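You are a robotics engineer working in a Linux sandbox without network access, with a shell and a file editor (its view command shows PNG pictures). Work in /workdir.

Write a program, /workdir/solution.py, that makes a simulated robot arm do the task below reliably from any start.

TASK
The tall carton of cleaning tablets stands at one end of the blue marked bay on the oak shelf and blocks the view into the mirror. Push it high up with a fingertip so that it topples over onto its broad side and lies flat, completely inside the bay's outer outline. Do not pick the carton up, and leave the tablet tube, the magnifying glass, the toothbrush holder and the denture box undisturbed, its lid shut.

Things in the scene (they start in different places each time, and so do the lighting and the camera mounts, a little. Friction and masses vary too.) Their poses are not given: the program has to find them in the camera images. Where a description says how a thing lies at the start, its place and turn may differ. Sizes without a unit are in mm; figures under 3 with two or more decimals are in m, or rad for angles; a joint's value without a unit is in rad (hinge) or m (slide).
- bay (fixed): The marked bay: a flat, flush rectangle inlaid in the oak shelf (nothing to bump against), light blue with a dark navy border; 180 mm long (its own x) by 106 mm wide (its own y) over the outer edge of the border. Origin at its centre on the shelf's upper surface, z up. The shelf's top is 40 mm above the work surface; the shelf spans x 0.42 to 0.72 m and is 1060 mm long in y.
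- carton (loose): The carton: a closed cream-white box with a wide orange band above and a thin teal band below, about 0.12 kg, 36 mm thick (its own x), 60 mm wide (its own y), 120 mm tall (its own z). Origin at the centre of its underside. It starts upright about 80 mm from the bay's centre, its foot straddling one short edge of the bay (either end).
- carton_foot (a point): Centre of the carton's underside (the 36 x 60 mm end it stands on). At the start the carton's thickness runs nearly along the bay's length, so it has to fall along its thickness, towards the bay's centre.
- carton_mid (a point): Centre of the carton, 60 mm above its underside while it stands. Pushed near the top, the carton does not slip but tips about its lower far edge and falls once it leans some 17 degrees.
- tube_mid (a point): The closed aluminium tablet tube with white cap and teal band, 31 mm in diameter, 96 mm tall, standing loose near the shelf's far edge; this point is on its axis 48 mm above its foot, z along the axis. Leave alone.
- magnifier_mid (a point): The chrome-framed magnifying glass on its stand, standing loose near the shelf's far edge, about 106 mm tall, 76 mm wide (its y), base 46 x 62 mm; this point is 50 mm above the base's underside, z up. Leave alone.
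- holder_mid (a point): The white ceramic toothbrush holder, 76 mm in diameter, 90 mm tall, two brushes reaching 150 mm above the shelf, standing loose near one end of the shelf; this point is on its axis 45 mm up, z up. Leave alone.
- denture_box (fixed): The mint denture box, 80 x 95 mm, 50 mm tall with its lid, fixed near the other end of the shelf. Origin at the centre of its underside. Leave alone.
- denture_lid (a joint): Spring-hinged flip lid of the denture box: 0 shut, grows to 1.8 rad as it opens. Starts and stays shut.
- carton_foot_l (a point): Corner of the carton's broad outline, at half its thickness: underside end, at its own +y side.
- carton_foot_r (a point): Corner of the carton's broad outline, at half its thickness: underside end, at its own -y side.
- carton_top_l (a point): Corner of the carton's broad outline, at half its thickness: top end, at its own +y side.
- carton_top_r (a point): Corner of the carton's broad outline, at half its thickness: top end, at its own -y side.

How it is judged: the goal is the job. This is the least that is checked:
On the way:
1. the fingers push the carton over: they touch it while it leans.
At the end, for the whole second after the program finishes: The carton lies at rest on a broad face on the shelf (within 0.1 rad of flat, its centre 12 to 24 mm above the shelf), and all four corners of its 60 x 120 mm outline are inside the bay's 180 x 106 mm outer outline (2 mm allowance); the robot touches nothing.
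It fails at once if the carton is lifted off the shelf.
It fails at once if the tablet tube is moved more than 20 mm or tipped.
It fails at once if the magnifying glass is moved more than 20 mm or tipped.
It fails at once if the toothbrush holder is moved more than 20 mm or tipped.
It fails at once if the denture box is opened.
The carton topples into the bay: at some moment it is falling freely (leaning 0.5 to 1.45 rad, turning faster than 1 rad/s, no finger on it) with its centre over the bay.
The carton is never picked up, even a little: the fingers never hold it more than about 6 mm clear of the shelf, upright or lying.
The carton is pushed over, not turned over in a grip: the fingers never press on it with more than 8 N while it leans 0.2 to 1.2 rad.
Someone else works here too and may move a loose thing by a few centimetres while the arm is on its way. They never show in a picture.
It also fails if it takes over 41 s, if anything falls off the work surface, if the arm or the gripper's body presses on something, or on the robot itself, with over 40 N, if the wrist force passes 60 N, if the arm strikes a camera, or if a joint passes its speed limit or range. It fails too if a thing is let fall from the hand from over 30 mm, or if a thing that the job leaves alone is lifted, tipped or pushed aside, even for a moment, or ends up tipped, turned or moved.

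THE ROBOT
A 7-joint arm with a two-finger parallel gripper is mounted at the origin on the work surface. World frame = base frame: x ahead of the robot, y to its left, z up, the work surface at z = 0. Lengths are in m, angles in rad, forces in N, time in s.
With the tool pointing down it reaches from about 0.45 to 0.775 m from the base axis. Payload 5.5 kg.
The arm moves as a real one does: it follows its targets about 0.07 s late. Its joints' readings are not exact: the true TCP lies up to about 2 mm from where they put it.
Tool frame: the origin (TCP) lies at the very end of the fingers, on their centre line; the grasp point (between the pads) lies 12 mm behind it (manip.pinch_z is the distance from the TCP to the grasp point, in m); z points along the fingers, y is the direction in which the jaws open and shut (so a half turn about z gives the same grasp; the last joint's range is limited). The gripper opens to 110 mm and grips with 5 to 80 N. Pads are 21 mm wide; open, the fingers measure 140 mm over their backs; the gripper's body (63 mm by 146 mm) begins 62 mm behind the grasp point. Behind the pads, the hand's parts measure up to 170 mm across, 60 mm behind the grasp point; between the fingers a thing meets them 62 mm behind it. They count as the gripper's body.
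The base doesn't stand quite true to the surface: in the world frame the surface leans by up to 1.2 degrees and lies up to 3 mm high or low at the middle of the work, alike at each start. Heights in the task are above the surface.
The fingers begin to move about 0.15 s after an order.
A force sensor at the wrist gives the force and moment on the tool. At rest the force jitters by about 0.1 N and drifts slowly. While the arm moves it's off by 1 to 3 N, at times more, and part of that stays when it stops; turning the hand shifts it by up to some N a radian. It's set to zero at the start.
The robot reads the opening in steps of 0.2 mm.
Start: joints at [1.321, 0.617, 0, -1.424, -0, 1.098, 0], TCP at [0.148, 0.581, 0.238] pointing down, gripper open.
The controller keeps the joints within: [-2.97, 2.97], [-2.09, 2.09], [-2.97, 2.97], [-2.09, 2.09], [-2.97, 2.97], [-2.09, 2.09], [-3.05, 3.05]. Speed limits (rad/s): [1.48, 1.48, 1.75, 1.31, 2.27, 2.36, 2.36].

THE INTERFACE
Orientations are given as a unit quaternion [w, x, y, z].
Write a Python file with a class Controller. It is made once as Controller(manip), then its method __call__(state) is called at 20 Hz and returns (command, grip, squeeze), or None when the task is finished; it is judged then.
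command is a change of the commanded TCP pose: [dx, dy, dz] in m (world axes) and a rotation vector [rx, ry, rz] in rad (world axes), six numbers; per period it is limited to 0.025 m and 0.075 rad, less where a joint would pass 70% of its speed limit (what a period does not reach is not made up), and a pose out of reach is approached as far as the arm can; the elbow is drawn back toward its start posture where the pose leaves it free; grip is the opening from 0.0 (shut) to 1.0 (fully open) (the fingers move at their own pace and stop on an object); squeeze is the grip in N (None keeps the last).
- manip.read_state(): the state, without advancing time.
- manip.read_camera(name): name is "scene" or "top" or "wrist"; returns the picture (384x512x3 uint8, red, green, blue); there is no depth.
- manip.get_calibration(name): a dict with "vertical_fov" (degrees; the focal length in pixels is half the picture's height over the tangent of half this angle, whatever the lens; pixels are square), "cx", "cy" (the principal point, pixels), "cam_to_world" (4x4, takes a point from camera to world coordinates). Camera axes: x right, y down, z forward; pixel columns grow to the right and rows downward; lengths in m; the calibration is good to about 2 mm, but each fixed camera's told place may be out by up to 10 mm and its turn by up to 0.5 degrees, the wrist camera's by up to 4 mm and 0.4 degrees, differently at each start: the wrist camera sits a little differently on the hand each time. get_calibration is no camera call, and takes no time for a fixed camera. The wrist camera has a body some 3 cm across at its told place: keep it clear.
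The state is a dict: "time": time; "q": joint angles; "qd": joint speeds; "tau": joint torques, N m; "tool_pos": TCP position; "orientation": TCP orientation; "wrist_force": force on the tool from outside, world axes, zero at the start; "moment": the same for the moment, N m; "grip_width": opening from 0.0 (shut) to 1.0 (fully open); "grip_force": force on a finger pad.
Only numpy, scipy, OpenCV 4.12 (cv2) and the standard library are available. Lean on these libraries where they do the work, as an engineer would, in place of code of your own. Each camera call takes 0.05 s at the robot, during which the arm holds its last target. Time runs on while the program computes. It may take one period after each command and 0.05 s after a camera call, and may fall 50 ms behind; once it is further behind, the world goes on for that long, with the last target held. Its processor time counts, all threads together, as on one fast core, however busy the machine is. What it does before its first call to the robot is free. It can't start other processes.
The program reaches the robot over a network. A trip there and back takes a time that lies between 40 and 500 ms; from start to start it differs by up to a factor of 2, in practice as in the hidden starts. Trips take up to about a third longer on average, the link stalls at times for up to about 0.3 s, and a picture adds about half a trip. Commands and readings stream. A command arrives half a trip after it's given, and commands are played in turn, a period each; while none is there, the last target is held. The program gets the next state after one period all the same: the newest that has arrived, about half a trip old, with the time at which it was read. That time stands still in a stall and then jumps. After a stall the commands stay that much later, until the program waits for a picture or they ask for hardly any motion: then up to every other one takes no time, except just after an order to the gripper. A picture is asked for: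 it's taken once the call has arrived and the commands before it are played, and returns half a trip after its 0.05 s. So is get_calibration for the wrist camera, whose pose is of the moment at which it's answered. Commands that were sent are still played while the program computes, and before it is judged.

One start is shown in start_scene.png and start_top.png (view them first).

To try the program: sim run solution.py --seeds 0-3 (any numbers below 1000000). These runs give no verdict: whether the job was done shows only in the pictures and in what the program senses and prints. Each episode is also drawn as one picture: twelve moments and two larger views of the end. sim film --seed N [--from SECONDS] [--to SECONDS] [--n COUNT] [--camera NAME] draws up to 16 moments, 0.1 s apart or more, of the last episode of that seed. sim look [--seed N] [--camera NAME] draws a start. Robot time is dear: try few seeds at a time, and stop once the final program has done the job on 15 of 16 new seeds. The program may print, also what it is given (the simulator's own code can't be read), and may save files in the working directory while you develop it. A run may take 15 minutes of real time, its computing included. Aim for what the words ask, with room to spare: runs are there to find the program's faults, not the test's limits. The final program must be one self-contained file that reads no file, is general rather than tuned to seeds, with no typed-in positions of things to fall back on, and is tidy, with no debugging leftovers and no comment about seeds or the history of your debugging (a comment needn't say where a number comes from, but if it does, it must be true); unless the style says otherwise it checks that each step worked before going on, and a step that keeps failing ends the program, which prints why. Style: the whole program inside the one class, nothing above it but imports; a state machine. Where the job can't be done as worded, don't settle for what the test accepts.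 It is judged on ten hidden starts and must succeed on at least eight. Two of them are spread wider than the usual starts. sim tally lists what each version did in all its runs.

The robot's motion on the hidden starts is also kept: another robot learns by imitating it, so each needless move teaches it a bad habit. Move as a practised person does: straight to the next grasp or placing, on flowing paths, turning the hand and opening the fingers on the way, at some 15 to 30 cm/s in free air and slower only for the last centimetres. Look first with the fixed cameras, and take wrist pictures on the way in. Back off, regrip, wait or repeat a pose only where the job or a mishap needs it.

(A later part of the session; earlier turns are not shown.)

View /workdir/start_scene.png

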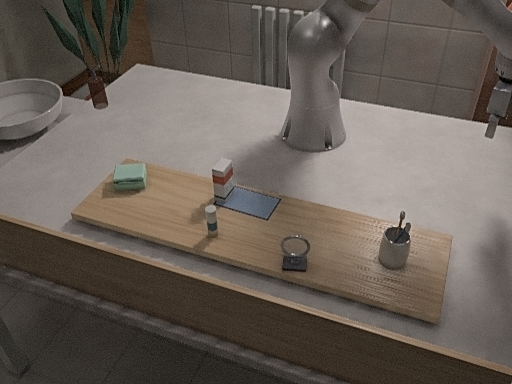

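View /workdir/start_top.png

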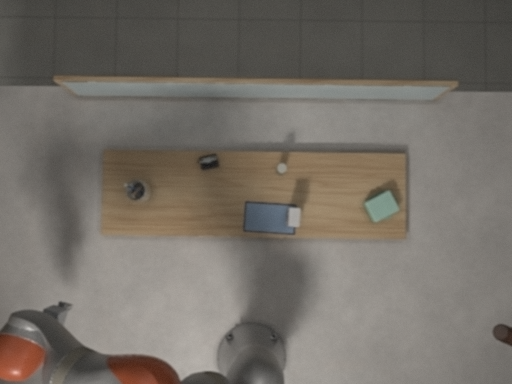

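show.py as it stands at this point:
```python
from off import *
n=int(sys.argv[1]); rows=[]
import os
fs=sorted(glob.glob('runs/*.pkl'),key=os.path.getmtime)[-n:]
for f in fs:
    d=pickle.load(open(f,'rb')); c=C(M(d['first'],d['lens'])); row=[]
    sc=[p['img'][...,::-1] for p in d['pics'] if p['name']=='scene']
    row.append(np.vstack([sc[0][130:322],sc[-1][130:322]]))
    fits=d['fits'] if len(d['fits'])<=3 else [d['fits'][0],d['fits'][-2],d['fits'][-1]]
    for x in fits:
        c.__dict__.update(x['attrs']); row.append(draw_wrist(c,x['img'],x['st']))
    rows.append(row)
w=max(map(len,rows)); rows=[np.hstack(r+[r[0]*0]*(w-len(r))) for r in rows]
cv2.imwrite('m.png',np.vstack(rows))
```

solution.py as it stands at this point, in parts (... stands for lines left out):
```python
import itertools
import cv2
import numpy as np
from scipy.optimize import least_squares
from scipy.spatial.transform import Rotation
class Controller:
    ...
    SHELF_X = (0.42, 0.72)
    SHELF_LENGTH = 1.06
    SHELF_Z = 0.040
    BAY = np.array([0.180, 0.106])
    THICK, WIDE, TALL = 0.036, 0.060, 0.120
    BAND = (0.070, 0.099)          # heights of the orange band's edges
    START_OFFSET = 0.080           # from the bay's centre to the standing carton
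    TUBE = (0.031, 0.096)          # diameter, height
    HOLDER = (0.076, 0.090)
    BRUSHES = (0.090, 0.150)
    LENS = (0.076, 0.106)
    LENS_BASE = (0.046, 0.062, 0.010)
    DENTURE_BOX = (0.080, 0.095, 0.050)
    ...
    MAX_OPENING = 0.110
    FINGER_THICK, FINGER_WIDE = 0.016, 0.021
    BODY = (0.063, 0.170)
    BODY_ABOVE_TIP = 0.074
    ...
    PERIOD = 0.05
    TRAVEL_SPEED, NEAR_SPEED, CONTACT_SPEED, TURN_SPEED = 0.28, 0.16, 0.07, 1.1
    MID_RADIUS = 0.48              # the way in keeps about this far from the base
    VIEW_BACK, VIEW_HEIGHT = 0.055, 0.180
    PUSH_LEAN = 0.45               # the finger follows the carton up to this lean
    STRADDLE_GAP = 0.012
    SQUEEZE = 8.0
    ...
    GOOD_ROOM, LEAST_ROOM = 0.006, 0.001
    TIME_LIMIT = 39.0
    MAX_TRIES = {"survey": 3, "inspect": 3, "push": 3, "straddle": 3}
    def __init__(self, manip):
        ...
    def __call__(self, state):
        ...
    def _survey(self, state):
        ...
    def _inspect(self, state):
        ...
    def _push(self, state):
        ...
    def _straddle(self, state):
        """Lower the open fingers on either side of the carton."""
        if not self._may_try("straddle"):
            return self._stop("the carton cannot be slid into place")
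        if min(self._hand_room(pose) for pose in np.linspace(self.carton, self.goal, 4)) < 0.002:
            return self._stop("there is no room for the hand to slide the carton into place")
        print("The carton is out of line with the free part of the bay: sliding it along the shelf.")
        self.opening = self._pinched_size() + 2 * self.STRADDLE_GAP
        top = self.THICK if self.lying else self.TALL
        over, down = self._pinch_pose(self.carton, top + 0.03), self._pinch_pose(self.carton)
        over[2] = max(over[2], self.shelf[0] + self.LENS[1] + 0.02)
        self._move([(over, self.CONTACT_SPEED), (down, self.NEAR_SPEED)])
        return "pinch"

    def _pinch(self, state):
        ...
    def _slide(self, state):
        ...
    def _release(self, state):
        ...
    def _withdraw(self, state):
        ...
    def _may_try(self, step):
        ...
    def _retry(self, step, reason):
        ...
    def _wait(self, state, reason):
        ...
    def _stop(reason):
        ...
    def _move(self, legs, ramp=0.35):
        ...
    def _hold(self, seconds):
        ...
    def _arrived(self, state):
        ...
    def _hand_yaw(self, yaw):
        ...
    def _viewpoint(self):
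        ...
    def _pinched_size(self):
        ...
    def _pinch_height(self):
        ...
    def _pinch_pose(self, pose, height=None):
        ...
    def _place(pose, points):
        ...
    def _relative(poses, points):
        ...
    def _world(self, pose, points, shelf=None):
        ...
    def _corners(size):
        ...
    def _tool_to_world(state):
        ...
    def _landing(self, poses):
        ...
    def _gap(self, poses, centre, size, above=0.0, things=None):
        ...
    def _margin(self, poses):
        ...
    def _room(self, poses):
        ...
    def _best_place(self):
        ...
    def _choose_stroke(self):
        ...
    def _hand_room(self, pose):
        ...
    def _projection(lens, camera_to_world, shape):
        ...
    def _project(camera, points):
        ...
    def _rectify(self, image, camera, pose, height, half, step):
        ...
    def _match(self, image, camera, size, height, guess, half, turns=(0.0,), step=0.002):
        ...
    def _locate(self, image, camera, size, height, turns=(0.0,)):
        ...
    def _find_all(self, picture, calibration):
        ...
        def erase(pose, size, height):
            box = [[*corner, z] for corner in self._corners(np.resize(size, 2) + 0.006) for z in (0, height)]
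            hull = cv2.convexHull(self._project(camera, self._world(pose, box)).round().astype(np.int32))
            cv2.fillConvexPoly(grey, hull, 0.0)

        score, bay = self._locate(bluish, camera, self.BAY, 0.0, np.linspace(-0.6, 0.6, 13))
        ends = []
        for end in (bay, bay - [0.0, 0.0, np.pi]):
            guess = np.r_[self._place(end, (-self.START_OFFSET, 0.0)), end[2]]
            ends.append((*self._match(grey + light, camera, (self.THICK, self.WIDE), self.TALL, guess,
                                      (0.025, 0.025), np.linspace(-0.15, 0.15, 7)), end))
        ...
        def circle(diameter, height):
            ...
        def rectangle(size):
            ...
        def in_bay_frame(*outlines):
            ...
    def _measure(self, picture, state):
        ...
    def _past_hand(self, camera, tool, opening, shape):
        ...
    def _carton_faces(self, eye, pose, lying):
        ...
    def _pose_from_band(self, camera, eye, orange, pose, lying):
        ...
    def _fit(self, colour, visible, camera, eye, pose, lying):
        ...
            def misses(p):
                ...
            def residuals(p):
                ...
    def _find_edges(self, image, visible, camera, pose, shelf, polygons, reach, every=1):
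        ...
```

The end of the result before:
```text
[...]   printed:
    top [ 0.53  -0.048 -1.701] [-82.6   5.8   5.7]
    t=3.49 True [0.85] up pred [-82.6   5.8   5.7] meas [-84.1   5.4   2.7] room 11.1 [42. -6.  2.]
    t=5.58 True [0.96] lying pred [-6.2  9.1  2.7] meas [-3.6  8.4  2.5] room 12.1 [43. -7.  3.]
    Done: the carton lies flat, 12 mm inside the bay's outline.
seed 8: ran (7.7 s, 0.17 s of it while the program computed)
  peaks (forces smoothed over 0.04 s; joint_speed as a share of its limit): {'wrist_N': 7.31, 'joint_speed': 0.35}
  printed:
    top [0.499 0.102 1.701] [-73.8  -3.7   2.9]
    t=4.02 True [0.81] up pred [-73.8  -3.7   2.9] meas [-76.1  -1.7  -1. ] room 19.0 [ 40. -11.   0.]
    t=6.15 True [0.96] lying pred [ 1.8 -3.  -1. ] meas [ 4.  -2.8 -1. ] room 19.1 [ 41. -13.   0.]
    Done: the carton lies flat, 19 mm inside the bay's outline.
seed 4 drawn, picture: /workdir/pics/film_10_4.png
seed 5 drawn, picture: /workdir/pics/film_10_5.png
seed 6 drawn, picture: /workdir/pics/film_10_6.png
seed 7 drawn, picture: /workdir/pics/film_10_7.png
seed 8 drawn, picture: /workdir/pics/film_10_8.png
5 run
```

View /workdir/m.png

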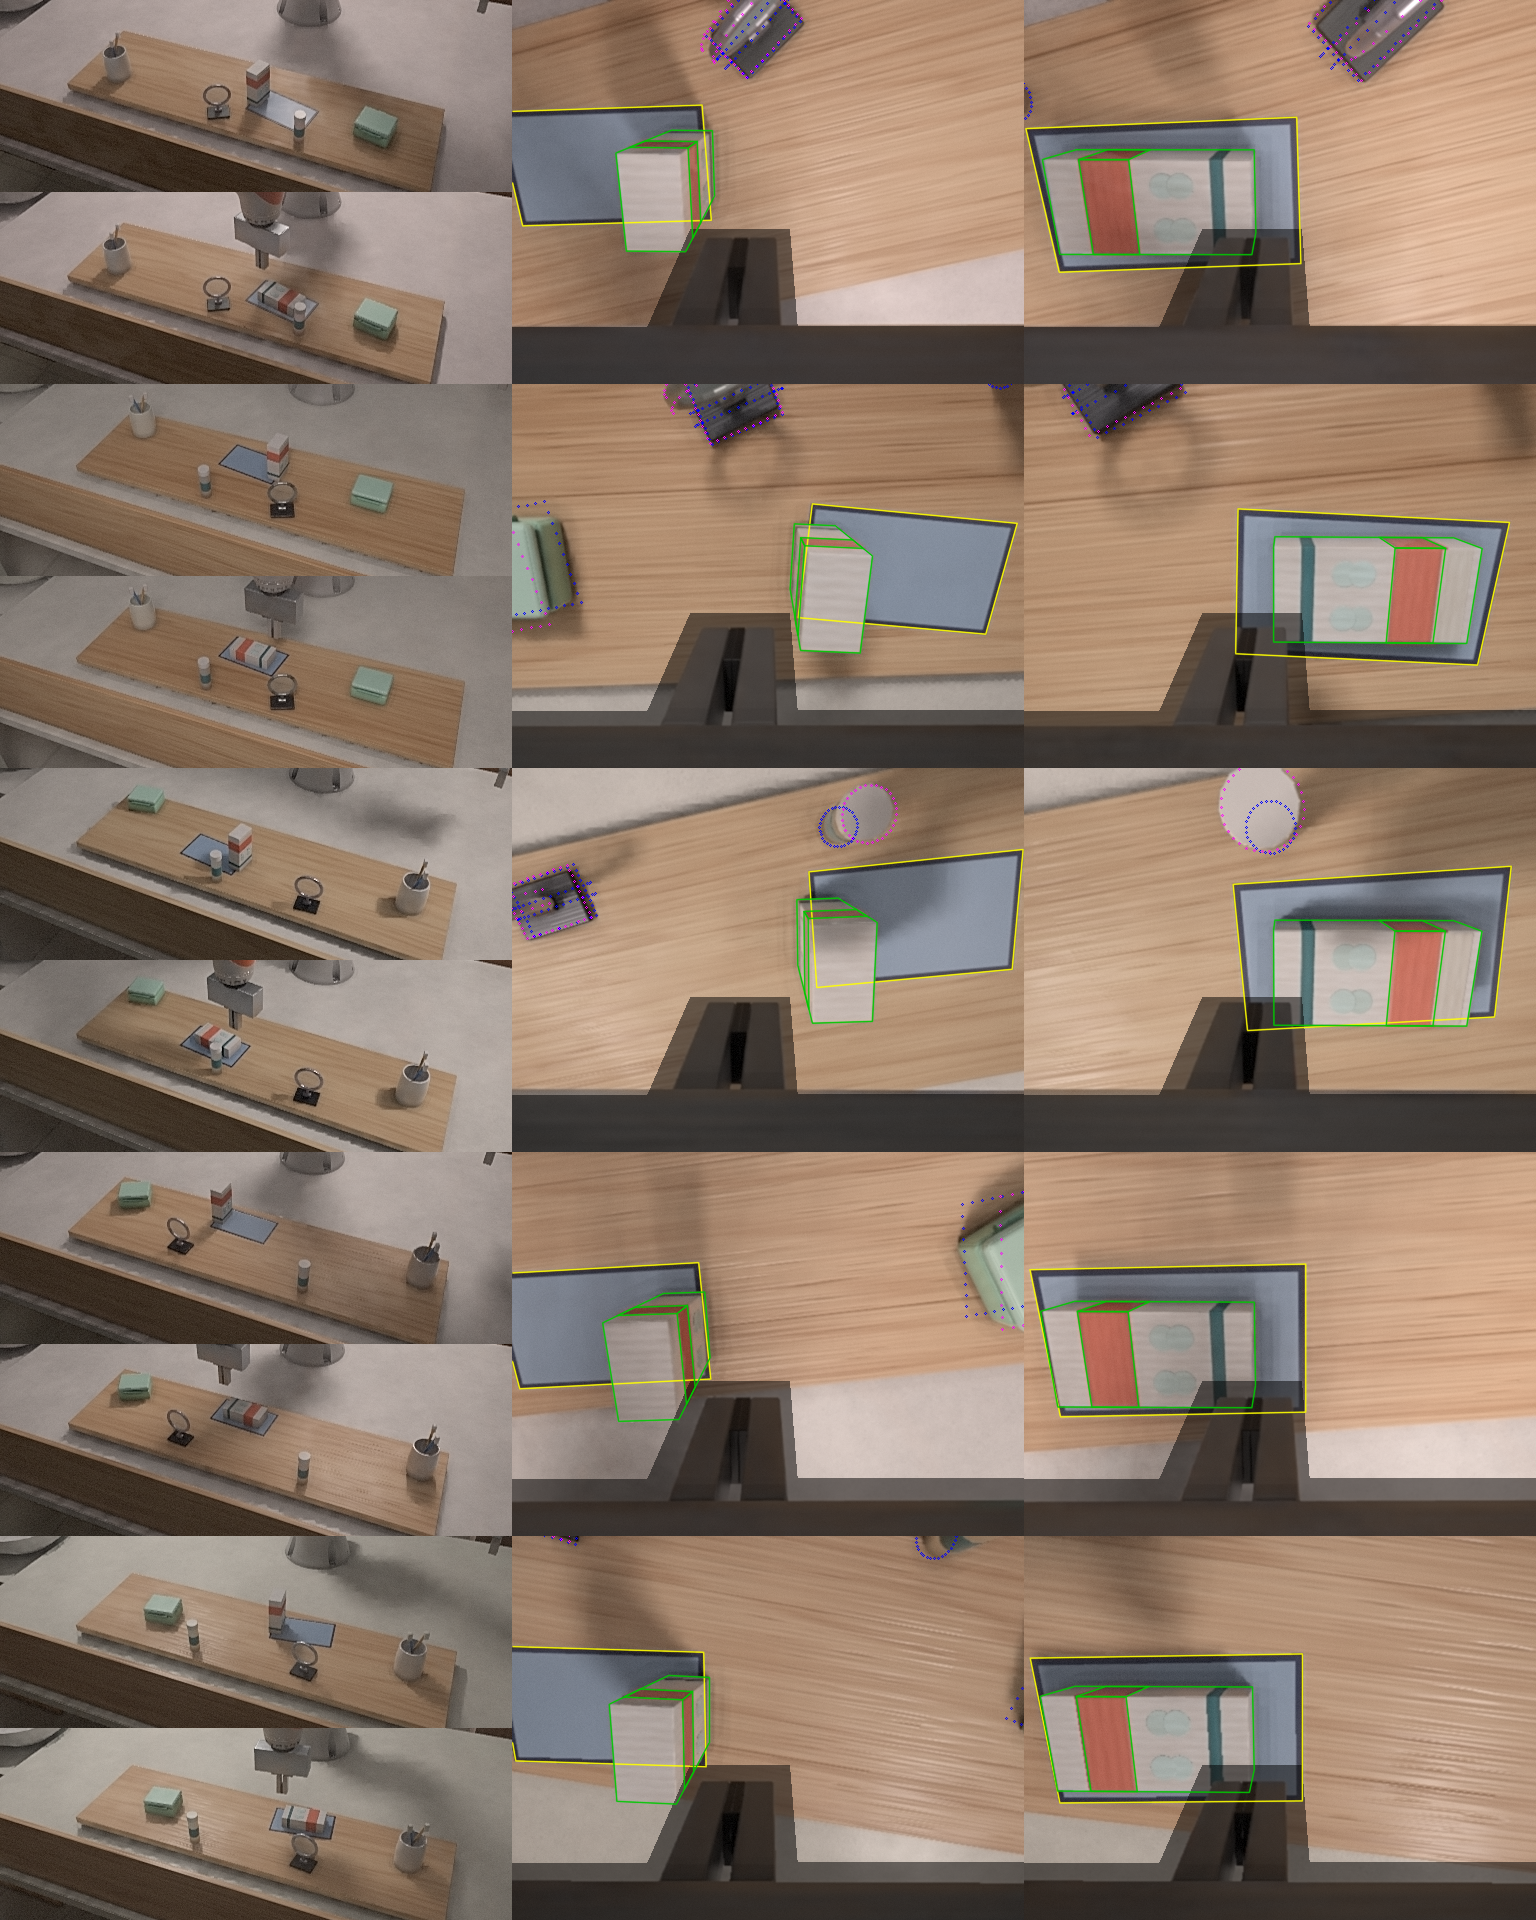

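```bash
cd /workdir; python3 - <<'E'
s=open('solution.py').read()
s=s.replace("""(0.025, 0.025), np.linspace(-0.15, 0.15, 7)), end))""","""(0.025, 0.025)), end))""")
open('solution.py','w').write(s)
E
python3 mkdev.py; sim run dev.py --seeds 37; sim run dev.py --seeds 24; python3 show.py 2
cat > lg.py <<'E'
import pickle,glob,os,sys,numpy as np
np.set_printoptions(precision=1,suppress=True,linewidth=200)
f=sorted(glob.glob('runs/*.pkl'),key=os.path.getmtime)[-int(sys.argv[1])]
d=pickle.load(open(f,'rb'))
for st,p,s,o in d['log']:
    if st['time']>float(sys.argv[2]): print('%.2f'%st['time'],s,p*1e3,st['tool_pos']*1e3,st['wrist_force'],'%.1f %.1f %.1f'%(o*1e3,st['grip_width']*110,st['grip_force']))
E
python3 lg.py 2 3.2
```

View /workdir/m.png

```text
seed 37: ran (11.89 s, 0.33 s of it while the program computed)
  peaks (forces smoothed over 0.04 s; joint_speed as a share of its limit): {'wrist_N': 6.23, 'joint_speed': 0.37}
  printed:
    top [ 0.632 -0.067 -1.441] [-82.   4.   0.]
    t=3.62 True [0.9] up pred [-82.   4.   0.] meas [-83.3   0.3  -3.6] room -0.2 [39. -7. -3.]
    The carton is out of line with the free part of the bay: sliding it along the shelf.
    t=8.23 True [0.98] up pred [-99. -14.   0.] meas [-99.2 -13.7   0.1] room 8.7 [39. -7. -4.]
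    t=10.36 True [0.92] lying pred [-21.2 -13.6   0.1] meas [-17.8 -14.3  -0.2] room 8.5 [ 40. -10.  -3.]
    Done: the carton lies flat, 9 mm inside the bay's outline.
seed 37 drawn, picture: /workdir/pics/film_11_37.png
1 run
seed 24: ran (12.21 s, 0.25 s of it while the program computed)
  peaks (forces smoothed over 0.04 s; joint_speed as a share of its limit): {'wrist_N': 4.1, 'joint_speed': 0.38}
  printed:
    top [ 0.62  -0.062 -1.556] [-78.   4.   0.]
    t=3.76 True [0.96] up pred [-78.   4.   0.] meas [-80.6   1.3  -3.1] room -10.0 [40. -5.  1.]
    The carton is out of line with the free part of the bay: sliding it along the shelf.
    t=8.55 True [0.96] up pred [-81. -18.   0.] meas [-84.  -18.3   1. ] room 3.1 [40. -5.  2.]
    t=10.71 True [0.8] lying pred [ -6. -17.   1.] meas [ -2.1 -17.    0.8] room 3.2 [41. -5.  2.]
    Done: the carton lies flat, 5 mm inside the bay's outline.
seed 24 drawn, picture: /workdir/pics/film_12_24.png
1 run
3.22 inspect [615.3  72.3 220.1 137.2] [598.6  90.5 220.7] [ 1.5 -0.  -0.9] 0.0 0.5 0.0
3.27 inspect [617.   70.5 220.  133. ] [606.   82.5 220.4] [ 1.3 -0.8 -0.4] 0.0 0.5 0.0
3.33 inspect [617.8  69.6 220.  130.9] [610.8  77.1 220.3] [ 1.7 -0.5  0.1] 0.0 0.5 0.0
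3.38 inspect [618.1  69.3 220.  130.1] [614.2  73.4 220.1] [ 1.7 -0.7 -0.5] 0.0 0.5 0.0
3.42 inspect [618.2  69.2 220.  130. ] [616.3  71.  220. ] [ 1.5 -0.9 -0.5] 0.0 0.5 0.0
3.48 pinch [618.2  69.1 219.9 129.8] [617.5  69.8 220. ] [ 1.4 -0.3 -0.3] 60.0 0.5 0.0
3.75 pinch [618.2  68.6 219.7 129.2] [618.2  69.2 220. ] [ 0.5  0.5 -0.2] 60.0 0.5 0.0
3.80 pinch [618.2  67.5 219.  127.6] [618.2  69.3 220. ] [0.5 0.8 0.1] 60.0 0.5 0.0
3.85 pinch [618.1  65.6 217.9 124.9] [618.2  69.1 219.9] [ 0.6  0.7 -0.2] 60.0 0.5 0.0
3.90 pinch [618.1  63.  216.5 121.3] [618.2  68.7 219.7] [0.7 0.9 0.4] 60.0 0.5 0.0
3.95 pinch [618.1  60.1 214.8 117.2] [618.2  67.9 219.2] [0.6 1.3 0.5] 60.0 9.5 0.0
4.00 pinch [618.1  57.  213.1 112.9] [618.2  66.3 218.3] [0.8 0.9 0.5] 60.0 26.2 0.0
4.05 pinch [618.1  54.  211.4 108.6] [618.2  64.1 217.1] [0.9 0.7 0.6] 60.0 45.2 0.0
4.10 pinch [618.1  50.9 209.7 104.4] [618.1  61.3 215.5] [0.6 1.1 0. ] 60.0 54.8 0.0
4.15 pinch [618.1  47.9 207.9 100.1] [618.1  58.2 213.8] [ 0.3  0.6 -0.3] 60.0 58.1 0.0
4.19 pinch [618.   44.8 206.2  95.8] [618.1  55.7 212.3] [-0.   0.6 -0.4] 60.0 59.2 0.0
4.25 pinch [618.   41.8 204.5  91.5] [618.1  52.1 210.3] [0.2 0.6 0.3] 60.0 59.8 0.0
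4.30 pinch [618.   38.8 202.8  87.3] [618.1  49.1 208.6] [ 0.7  0.2 -0.5] 60.0 59.9 0.0
4.35 pinch [618.   35.7 201.   83. ] [618.1  46.  206.9] [ 0.9  0.6 -0.1] 60.0 59.9 0.0
4.40 pinch [618.   32.7 199.3  78.7] [618.   43.  205.1] [0.4 0.3 0.1] 60.0 59.9 0.0
4.45 pinch [618.   29.6 197.6  74.5] [618.   39.9 203.4] [-0.1  0.5  0.1] 60.0 59.9 0.0
4.50 pinch [618.   26.6 195.9  70.2] [618.   36.9 201.7] [0.6 0.7 0.2] 60.0 59.9 0.0
4.54 pinch [617.9  23.5 194.1  65.9] [618.   34.3 200.2] [ 0.6  0.5 -0.2] 60.0 59.9 0.0
4.59 pinch [617.9  20.6 192.2  61.8] [618.   31.3 198.5] [1.2 0.1 0.4] 60.0 59.9 0.0
4.65 pinch [617.9  17.9 189.7  58.1] [618.   27.7 196.5] [0.6 0.7 0.4] 60.0 59.9 0.0
4.70 pinch [617.9  15.9 185.9  55.2] [618.   24.7 194.8] [0.5 0.5 0.3] 60.0 59.9 0.0
4.75 pinch [617.9  14.5 180.5  53.4] [618.   21.7 192.9] [1.1 0.4 1.4] 60.0 59.9 0.0
4.80 pinch [617.9  13.9 173.8  52.5] [618.   18.9 190.6] [0.7 0.  1.5] 60.0 59.9 0.0
4.84 pinch [618.   13.6 166.2  52.2] [618.   17.  187.9] [ 0.5 -0.2  1.4] 60.0 59.9 0.0
4.89 pinch [618.   13.5 158.3  52.2] [618.1  15.2 183.5] [ 0.4 -0.   1.9] 60.0 59.9 0.0
4.95 pinch [618.   13.5 150.3  52.2] [618.1  14.1 176.4] [ 0.8 -0.4  2.1] 60.0 59.9 0.0
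5.00 pinch [618.   13.4 142.3  52.2] [618.1  13.6 169.2] [0.8 0.4 0.8] 60.0 59.9 0.0
5.04 pinch [618.1  13.4 134.3  52.2] [618.1  13.5 162.7] [0.5 0.8 0. ] 60.0 59.9 0.0
5.10 pinch [618.1  13.3 126.3  52.2] [618.1  13.5 153.4] [ 0.8  0.8 -0.2] 60.0 59.9 0.0
5.15 pinch [618.1  13.3 118.4  52.2] [618.1  13.4 145.4] [0.2 0.7 0.6] 60.0 59.9 0.0
5.20 pinch [618.1  13.2 111.3  52.2] [618.1  13.4 137.4] [ 0.9  1.5 -0.1] 60.0 59.9 0.0
5.25 pinch [618.2  13.2 105.5  52.2] [618.1  13.3 129.4] [0.5 0.4 0. ] 60.0 59.9 0.0
5.30 pinch [618.2  13.2 101.6  52.2] [618.1  13.3 121.5] [-0.2  0.4 -1. ] 60.0 59.9 0.0
5.35 pinch [618.2  13.1  99.5  52.2] [618.1  13.2 114.1] [ 0.4  0.3 -1.2] 60.0 59.9 0.0
5.40 pinch [618.2  13.1  98.7  52.2] [618.1  13.2 107.8] [ 0.4  0.2 -1.9] 60.0 59.9 0.0
5.45 pinch [618.2  13.1  98.6  52.2] [618.   13.2 103.1] [ 0.8  0.5 -2.3] 60.0 59.9 0.0
5.50 slide [618.2  13.1  98.6  52.2] [618.   13.2 100.2] [ 0.5  0.7 -1.9] 28.0 59.9 0.0
5.55 slide [618.2  13.1  98.6  52.2] [618.   13.1  98.9] [ 0.5  0.1 -0.9] 28.0 59.9 0.0
5.60 slide [618.2  13.1  98.6  52.2] [618.1  13.1  98.5] [ 0.7  0.2 -0.2] 28.0 59.9 0.0
5.65 slide [618.2  13.1  98.6  52.2] [618.1  13.1  98.5] [0.7 0.2 0.1] 28.0 59.9 0.0
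5.70 slide [618.2  13.1  98.6  52.2] [618.2  13.1  98.6] [0.5 0.4 0.3] 28.0 59.9 0.0
5.75 slide [618.2  13.1  98.6  52.2] [618.2  13.1  98.6] [ 0.8  0.6 -0. ] 28.0 53.2 0.0
5.80 slide [618.2  13.1  98.6  52.2] [618.2  13.1  98.6] [0.8 0.5 0. ] 28.0 38.6 0.0
5.85 release [618.1  13.2  98.6  52.6] [618.2  13.1  98.6] [ 0.7  0.3 -0.2] 28.0 35.9 8.0
5.90 release [617.7  13.6  98.6  54.2] [618.2  13.1  98.6] [ 0.8  0.3 -0.1] 28.0 35.9 8.0
5.95 release [616.7  14.4  98.6  58.1] [618.2  13.1  98.6] [ 0.8  0.3 -0.3] 28.0 35.9 8.0
5.99 release [615.   15.9  98.5  64.5] [618.1  13.2  98.6] [ 1.  -0.  -0.3] 28.0 35.9 8.0
6.05 release [612.8  17.8  98.4  73.2] [617.8  13.4  98.6] [ 1.2 -0.1 -0.1] 28.0 35.9 8.0
6.10 release [610.3  20.   98.4  83.1] [617.   14.1  98.5] [ 1.3 -0.3  0.4] 28.0 35.9 8.0
6.15 release [607.7  22.2  98.3  93. ] [615.6  15.4  98.5] [ 1.3 -0.   0.3] 28.0 35.9 8.0
6.20 release [605.5  24.2  98.2 101.7] [613.7  17.   98.5] [ 1.3 -0.5  1.7] 28.0 35.9 8.0
6.25 release [603.8  25.7  98.2 108.3] [611.4  19.1  98.5] [ 1.1 -0.9  2.6] 28.0 35.9 8.0
6.29 release [602.8  26.6  98.2 112.3] [609.3  20.9  98.4] [ 1.3 -0.2  2.6] 28.0 35.9 8.0
6.35 release [602.3  27.   98.2 114.1] [606.6  23.3  98.4] [1.  0.1 3.8] 28.0 35.9 8.0
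6.40 release [602.2  27.1  98.2 114.5] [604.7  25.   98.4] [ 1.3 -0.4  5. ] 28.0 35.9 8.0
6.45 release [602.2  27.1  98.2 114.5] [603.5  26.1  98.4] [ 1.3 -0.1  4.9] 28.0 35.9 8.0
6.50 withdraw [602.2  27.1  98.2 114.5] [602.9  26.7  98.4] [ 1.9 -0.7  5.7] 60.0 35.9 8.0
6.55 withdraw [602.2  27.1  98.2 114.5] [602.6  26.9  98.4] [ 1.9 -0.6  5.7] 60.0 35.9 8.0
6.59 withdraw [602.2  27.1  98.2 114.5] [602.5  27.   98.4] [ 2.1 -0.9  5.7] 60.0 35.9 8.0
6.65 withdraw [602.2  27.1  98.2 114.5] [602.5  27.   98.4] [ 2.4 -0.8  5.8] 60.0 35.9 8.0
6.70 withdraw [602.2  27.1  98.2 114.5] [602.5  27.   98.4] [ 2.1 -0.7  5.9] 60.0 35.9 8.0
6.74 withdraw [602.2  27.1  98.2 114.5] [602.4  27.   98.3] [0.5 0.2 0.1] 60.0 40.6 0.0
6.80 inspect [602.2  27.1  98.4 114.5] [602.2  27.1  98.2] [0.4 0.6 0. ] 60.0 53.7 0.0
6.84 inspect [602.2  27.1  99.7 114.5] [602.2  27.1  98.2] [ 0.8  0.2 -0.1] 60.0 57.4 0.0
6.90 inspect [602.2  27.1 102.7 114.5] [602.2  27.1  98.2] [ 0.8  0.6 -0.3] 60.0 59.2 0.0
6.95 inspect [602.2  27.1 107.7 114.5] [602.2  27.1  98.4] [ 0.6  0.3 -0.9] 60.0 59.8 0.0
7.00 inspect [602.2  27.1 114.4 114.5] [602.1  27.1  99.3] [ 0.7  0.3 -1.7] 60.0 59.9 0.0
7.05 inspect [602.2  27.1 122.2 114.5] [602.1  27.1 101.6] [ 0.9  0.1 -2.4] 60.0 59.9 0.0
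7.10 inspect [602.2  27.1 130.2 114.5] [602.   27.1 105.8] [ 0.4  0.4 -2.1] 60.0 59.9 0.0
7.15 inspect [602.2  27.1 138.2 114.5] [602.   27.1 111.8] [ 0.4  1.1 -2. ] 60.0 59.9 0.0
7.20 inspect [602.2  27.1 146.2 114.5] [602.1  27.1 119.1] [ 1.1  0.8 -0.5] 60.0 59.9 0.0
7.25 inspect [602.2  27.1 154.2 114.5] [602.1  27.1 127. ] [ 0.2  0.7 -0.3] 60.0 59.9 0.0
7.30 inspect [602.2  27.1 162.2 114.5] [602.2  27.1 135. ] [-0.   0.2  0.3] 60.0 59.9 0.0
7.35 inspect [602.2  27.2 170.1 114.5] [602.2  27.1 143.1] [0.3 1.  0.2] 60.0 59.9 0.0
7.40 inspect [602.1  28.  177.6 114.5] [602.2  27.1 151.1] [0.4 0.4 0.7] 60.0 59.9 0.0
7.45 inspect [601.8  30.1 184.3 114.5] [602.2  27.1 159.1] [0.6 0.6 0.2] 60.0 59.9 0.0
7.50 inspect [601.4  33.8 190.  114.5] [602.2  27.2 167. ] [1.1 0.  0.1] 60.0 59.9 0.0
7.55 inspect [600.7  39.2 194.7 114.5] [602.2  27.8 174.7] [ 0.4 -1.2  0.8] 60.0 59.9 0.0
7.59 inspect [600.   45.7 198.8 114.5] [602.   29.  180.6] [ 0.3 -1.   1.1] 60.0 59.9 0.0
7.65 inspect [599.1  52.6 202.5 114.5] [601.7  32.4 187.8] [ 0.6 -2.4  0.9] 60.0 59.9 0.0
7.69 inspect [598.3  59.7 206.2 114.5] [601.2  36.2 192.1] [ 0.5 -1.7  0.6] 60.0 59.9 0.0
7.75 inspect [597.5  66.5 209.7 114.5] [600.4  43.  197.3] [ 0.4 -0.9  0.2] 60.0 59.9 0.0
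7.80 inspect [596.7  72.6 212.9 114.5] [599.5  49.8 201.1] [ 0.5 -0.4 -0.2] 60.0 59.9 0.0
7.85 inspect [596.1  77.4 215.4 114.5] [598.7  56.9 204.8] [ 0.4  0.6 -0.5] 60.0 59.9 0.0
7.90 inspect [595.8  80.5 217.  114.5] [597.8  63.8 208.4] [0.5 1.2 0.6] 60.0 59.9 0.0
7.95 inspect [595.6  82.  217.8 114.5] [597.1  70.3 211.7] [0.6 1.3 0.7] 60.0 59.9 0.0
7.99 inspect [595.5  82.5 218.  114.5] [596.5  74.8 214. ] [0.7 1.9 0.8] 60.0 59.9 0.0
8.05 inspect [595.5  82.5 218.1 114.5] [596.   79.4 216.4] [0.7 2.1 0.9] 60.0 59.9 0.0
8.10 inspect [595.5  82.5 217.8 114.6] [595.7  81.5 217.5] [0.6 1.9 0.7] 0.0 59.9 0.0
8.38 inspect [595.6  82.2 216.5 114.6] [595.5  82.5 218.1] [ 0.2  0.3 -0.3] 0.0 59.9 0.0
8.43 inspect [595.7  81.7 213.5 114.8] [595.5  82.5 218. ] [0.6 0.3 0.1] 0.0 59.9 0.0
8.47 inspect [595.8  80.8 208.6 115.1] [595.6  82.5 217.8] [0.3 0.6 0.7] 0.0 59.9 0.0
8.53 inspect [596.   79.7 202.  115.5] [595.6  82.3 216.9] [0.4 0.6 1.5] 0.0 59.9 0.0
8.57 inspect [596.2  78.4 194.4 115.9] [595.8  81.9 214.6] [0.6 0.7 2.3] 0.0 53.2 0.0
8.62 inspect [596.3  77.4 186.5 116.2] [595.9  81.2 210.5] [0.4 1.3 1.8] 0.0 37.2 0.0
8.68 inspect [596.4  76.7 178.6 116.5] [596.1  80.2 204.6] [0.5 0.7 2. ] 0.0 18.0 0.0
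8.72 inspect [596.5  76.3 170.6 116.6] [596.2  79.  197.4] [0.2 0.2 0.8] 0.0 6.4 0.0
8.78 inspect [596.6  76.1 162.8 116.6] [596.3  77.8 189.6] [ 0.8 -0.2  0.5] 0.0 2.2 0.0
8.82 inspect [596.6  75.7 155.5 116.6] [596.4  77.  181.7] [ 0.7 -0.4  0.3] 0.0 0.7 0.0
8.88 inspect [596.8  74.7 149.6 116.6] [596.5  76.4 173.7] [ 0.9 -0.1  0.6] 0.0 0.5 0.0
8.92 inspect [597.   73.  145.5 116.6] [596.6  76.2 167.1] [ 0.4 -0.2  0.6] 0.0 0.5 0.0
8.97 inspect [597.3  70.5 143.3 116.6] [596.6  75.9 159.5] [-0.1 -0.2 -0.4] 0.0 0.5 0.0
9.03 inspect [597.7  67.4 142.5 116.6] [596.7  75.1 152. ] [ 0.6  0.9 -1.4] 0.0 0.5 0.0
9.07 inspect [598.1  63.9 142.4 116.6] [596.7  73.7 147.1] [ 0.7  1.7 -1.9] 0.0 0.5 0.0
9.12 inspect [598.5  60.5 142.4 116.6] [597.   71.5 144.1] [ 0.4  1.1 -1.5] 0.0 0.5 0.0
9.18 inspect [598.9  57.  142.4 116.6] [597.3  68.6 142.7] [ 0.1  0.8 -0.8] 0.0 0.5 0.0
9.22 inspect [599.3  53.5 142.5 116.6] [597.8  65.3 142.3] [ 0.1  0.1 -0.3] 0.0 0.5 0.0
9.28 inspect [599.7  50.  142.5 116.6] [598.2  61.8 142.3] [ 0.6  0.5 -0. ] 0.0 0.5 0.0
9.32 inspect [600.1  46.6 142.5 116.6] [598.7  58.3 142.4] [-0.2  0.5  0.4] 0.0 0.5 0.1
9.38 inspect [600.5  43.1 142.5 116.6] [599.1  54.9 142.4] [ 0.3  0.8 -0.3] 0.0 0.5 0.1
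9.42 inspect [600.9  39.6 142.6 116.6] [599.5  52.  142.5] [0.5 0.8 0.1] 0.0 0.5 0.1
9.47 inspect [601.3  36.1 142.6 116.6] [599.9  47.9 142.5] [0.6 0.7 0.1] 0.0 0.5 0.1
9.53 inspect [601.7  32.7 142.6 116.6] [600.3  44.4 142.5] [ 0.6  0.7 -0.1] 0.0 0.5 0.1
9.57 inspect [602.1  29.2 142.6 116.6] [600.8  41.  142.6] [ 0.1  0.7 -0. ] 0.0 0.5 0.0
9.62 inspect [602.5  25.7 142.7 116.6] [601.2  37.5 142.6] [ 0.6  0.2 -0.4] 0.0 0.5 0.0
9.68 inspect [602.9  22.5 142.7 116.6] [601.6  34.  142.6] [ 0.3  0.4 -0.4] 0.0 0.5 0.0
9.72 inspect [603.2  19.8 142.7 116.6] [602.   30.5 142.6] [0.4 0.6 0.1] 0.0 0.5 0.0
9.78 inspect [603.5  17.8 142.7 116.6] [602.4  27.1 142.7] [-0.1  0.4  0.1] 0.0 0.5 0.0
9.82 inspect [603.6  16.7 142.7 116.6] [602.8  23.7 142.7] [ 0.4 -0.2 -0.1] 0.0 0.5 0.0
9.87 inspect [603.6  16.2 142.7 116.6] [603.   21.3 142.7] [0.5 0.  0.1] 0.0 0.5 0.0
9.92 inspect [603.7  16.1 142.7 116.6] [603.3  18.9 142.7] [ 0.8 -0.4 -0.2] 0.0 0.5 0.0
9.97 inspect [603.7  16.1 142.7 116.6] [603.5  17.1 142.7] [ 0.6 -0.2 -0.2] 0.0 0.5 0.0
10.03 inspect [603.7  16.1 142.7 116.6] [603.6  16.3 142.7] [ 0.6  0.  -0.1] 0.0 0.5 0.0
10.07 inspect [603.7  16.1 142.7 116.6] [603.7  16.1 142.7] [ 0.6  0.2 -0.1] 0.0 0.5 0.0
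10.12 inspect [603.7  16.1 142.7 116.6] [603.7  16.1 142.7] [ 0.6  0.5 -0. ] 0.0 0.5 0.0
10.18 inspect [603.7  16.1 142.7 116.6] [603.7  16.1 142.8] [ 0.5  0.4 -0. ] 0.0 0.5 0.0
10.22 finished [603.7  16.1 142.7 116.6] [603.6  16.1 142.7] [ 0.7  0.5 -0. ] 0.0 0.5 0.0
```

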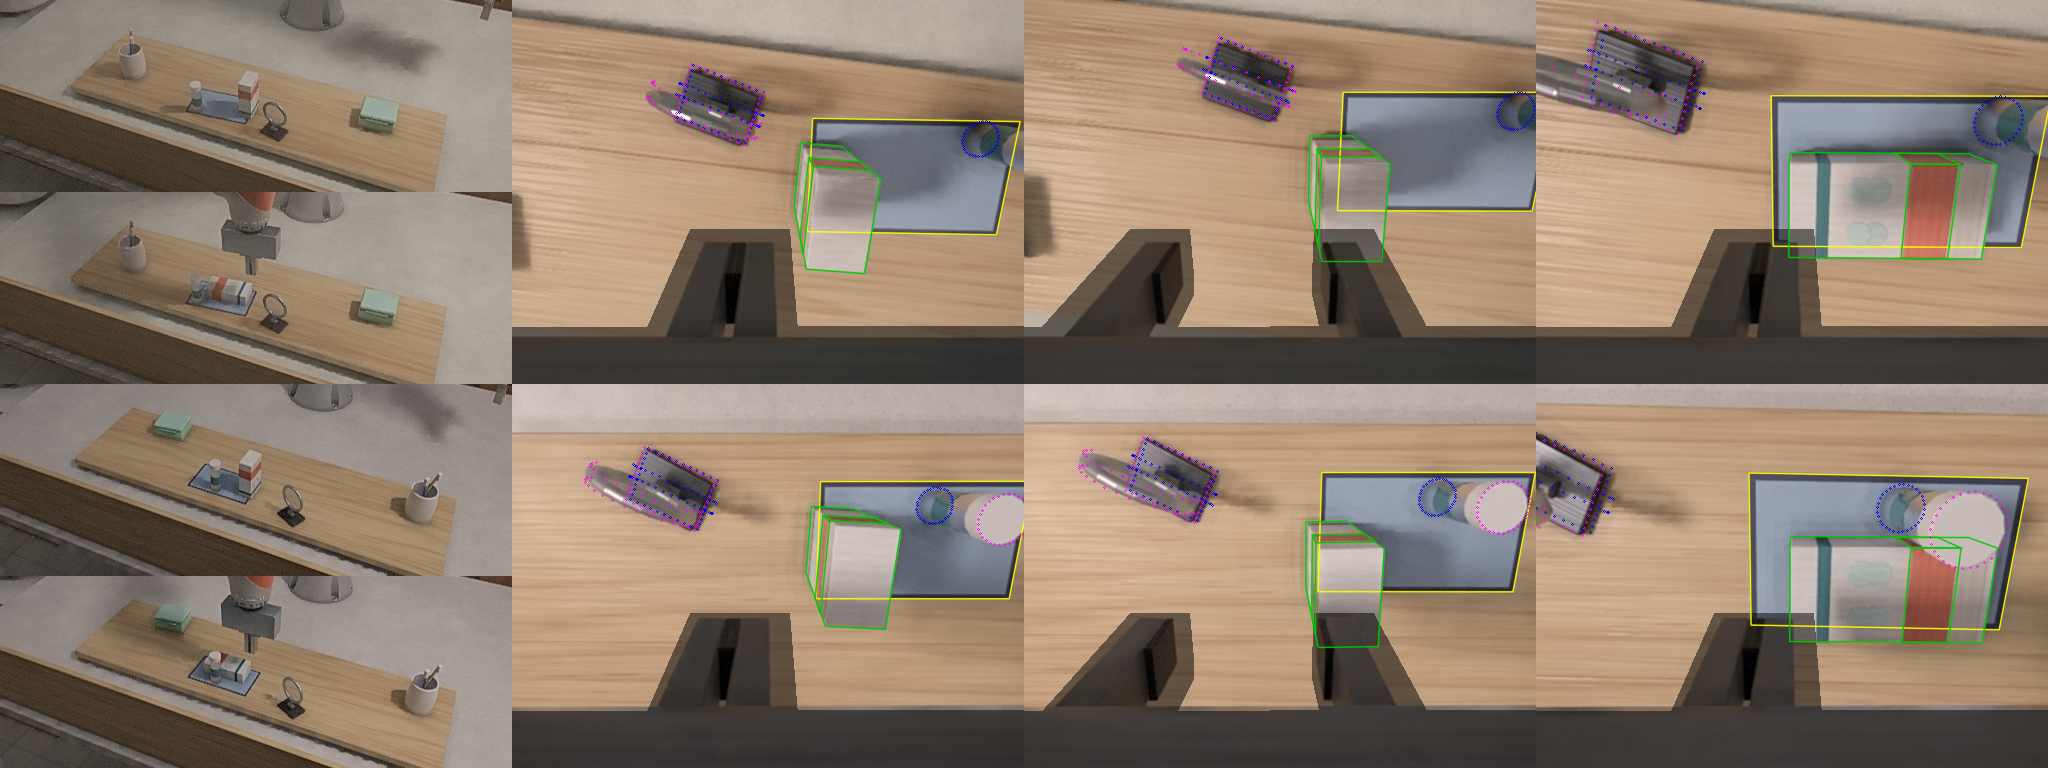

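```bash
cd /workdir; python3 - <<'E'
s=open('solution.py').read()
s=s.replace("self._move([(over, self.CONTACT_SPEED), (down, self.NEAR_SPEED)])","self._move([(over, self.NEAR_SPEED), (down, self.NEAR_SPEED)])")
open('solution.py','w').write(s)
E
python3 mkdev.py; for s in 43 63 44 66 64; do sim run dev.py --seeds $s; done; python3 show.py 5
```

View /workdir/m.png

```text
seed 43: ran (8.44 s, 0.23 s of it while the program computed)
  peaks (forces smoothed over 0.04 s; joint_speed as a share of its limit): {'wrist_N': 7.49, 'joint_speed': 0.44}
  printed:
    top [ 0.554 -0.213  1.741] [-82.  -6.   0.]
    t=4.91 True [1.0] up pred [-82.  -6.   0.] meas [-78.4  -3.7  -1.9] room 14.7 [44. -6. -1.]
    t=6.92 True [0.86] lying pred [-0.4 -6.3 -1.9] meas [ 2.2 -5.8 -2.1] room 15.0 [43.  6.  4.]
    Done: the carton lies flat, 15 mm inside the bay's outline.
seed 43 drawn, picture: /workdir/pics/film_13_43.png
1 run
seed 63: ran (7.76 s, 1.66 s of it while the program computed)
  peaks (forces smoothed over 0.04 s; joint_speed as a share of its limit): {'wrist_N': 2.09, 'joint_speed': 0.34}
  printed:
    top [ 0.613  0.012 -1.571] [-88.  -4.   0.]
    t=3.28 False [0.38, 0.03, 0.38, 0.0, 0.38, 0.03] up pred [-88.  -4.   0.] meas [-88.  -4.   0.] room 19.0 [40.  0.  0.]
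    t=4.24 False [0.38, 0.0, 0.38, 0.03, 0.38, 0.03] up pred [-88.  -4.   0.] meas [-88.  -4.   0.] room 19.0 [40.  0.  0.]
    t=5.12 False [0.38, 0.0, 0.38, 0.03, 0.38, 0.03] up pred [-88.  -4.   0.] meas [-88.  -4.   0.] room 19.0 [40.  0.  0.]
    t=6.04 False [0.38, 0.0, 0.38, 0.03, 0.38, 0.03] up pred [-88.  -4.   0.] meas [-88.  -4.   0.] room 19.0 [40.  0.  0.]
    Stopped, job not done: the wrist camera does not show the carton at rest by the bay.
seed 63 drawn, picture: /workdir/pics/film_14_63.png
1 run
seed 44: ran (8.35 s, 0.11 s of it while the program computed)
  peaks (forces smoothed over 0.04 s; joint_speed as a share of its limit): {'wrist_N': 7.43, 'joint_speed': 0.36}
  printed:
    top [ 0.477 -0.123  1.826] [-86.   4.   0.]
    t=4.78 True [0.72] up pred [-86.   4.   0.] meas [-81.5   3.8  -2.2] room 19.9 [44.  2.  5.]
    t=6.88 True [0.88] lying pred [-3.6  0.8 -2.2] meas [-1.4  2.5 -1.6] room 18.8 [45.  0.  6.]
    Done: the carton lies flat, 19 mm inside the bay's outline.
seed 44 drawn, picture: /workdir/pics/film_15_44.png
1 run
seed 66: ran (7.65 s, 1.43 s of it while the program computed)
  peaks (forces smoothed over 0.04 s; joint_speed as a share of its limit): {'wrist_N': 2.1, 'joint_speed': 0.34}
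  printed:
    top [ 0.607  0.072 -1.501] [-82.   6.   0.]
    t=3.41 False [0.35, 0.0, 0.0, 0.0, 0.35, 0.03] up pred [-82.   6.   0.] meas [-82.   6.   0.] room -20.0 [40.  0.  0.]
    t=4.34 False [0.36, 0.0, 0.0, 0.0, 0.35, 0.0] up pred [-82.   6.   0.] meas [-82.   6.   0.] room -20.0 [40.  0.  0.]
    t=5.12 False [0.35, 0.0, 0.0, 0.0, 0.35, 0.03] up pred [-82.   6.   0.] meas [-82.   6.   0.] room -20.0 [40.  0.  0.]
    t=5.88 False [0.35, 0.0, 0.0, 0.0, 0.35, 0.0] up pred [-82.   6.   0.] meas [-82.   6.   0.] room -20.0 [40.  0.  0.]
    Stopped, job not done: the wrist camera does not show the carton at rest by the bay.
seed 66 drawn, picture: /workdir/pics/film_16_66.png
1 run
seed 64: ran (7.72 s, 0.23 s of it while the program computed)
  peaks (forces smoothed over 0.04 s; joint_speed as a share of its limit): {'wrist_N': 3.41, 'joint_speed': 0.5}
  printed:
    top [ 0.66  -0.172 -1.656] [-78.  -2.   0.]
    t=4.01 True [0.96] up pred [-78.  -2.   0.] meas [-77.4  -4.3   1.5] room 19.2 [40. -6.  1.]
    t=6.17 True [0.83] lying pred [ 0.6 -2.3  1.5] meas [ 3.8 -3.5  1.2] room 18.3 [41. -7.  6.]
    Done: the carton lies flat, 18 mm inside the bay's outline.
seed 64 drawn, picture: /workdir/pics/film_17_64.png
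1 run
```

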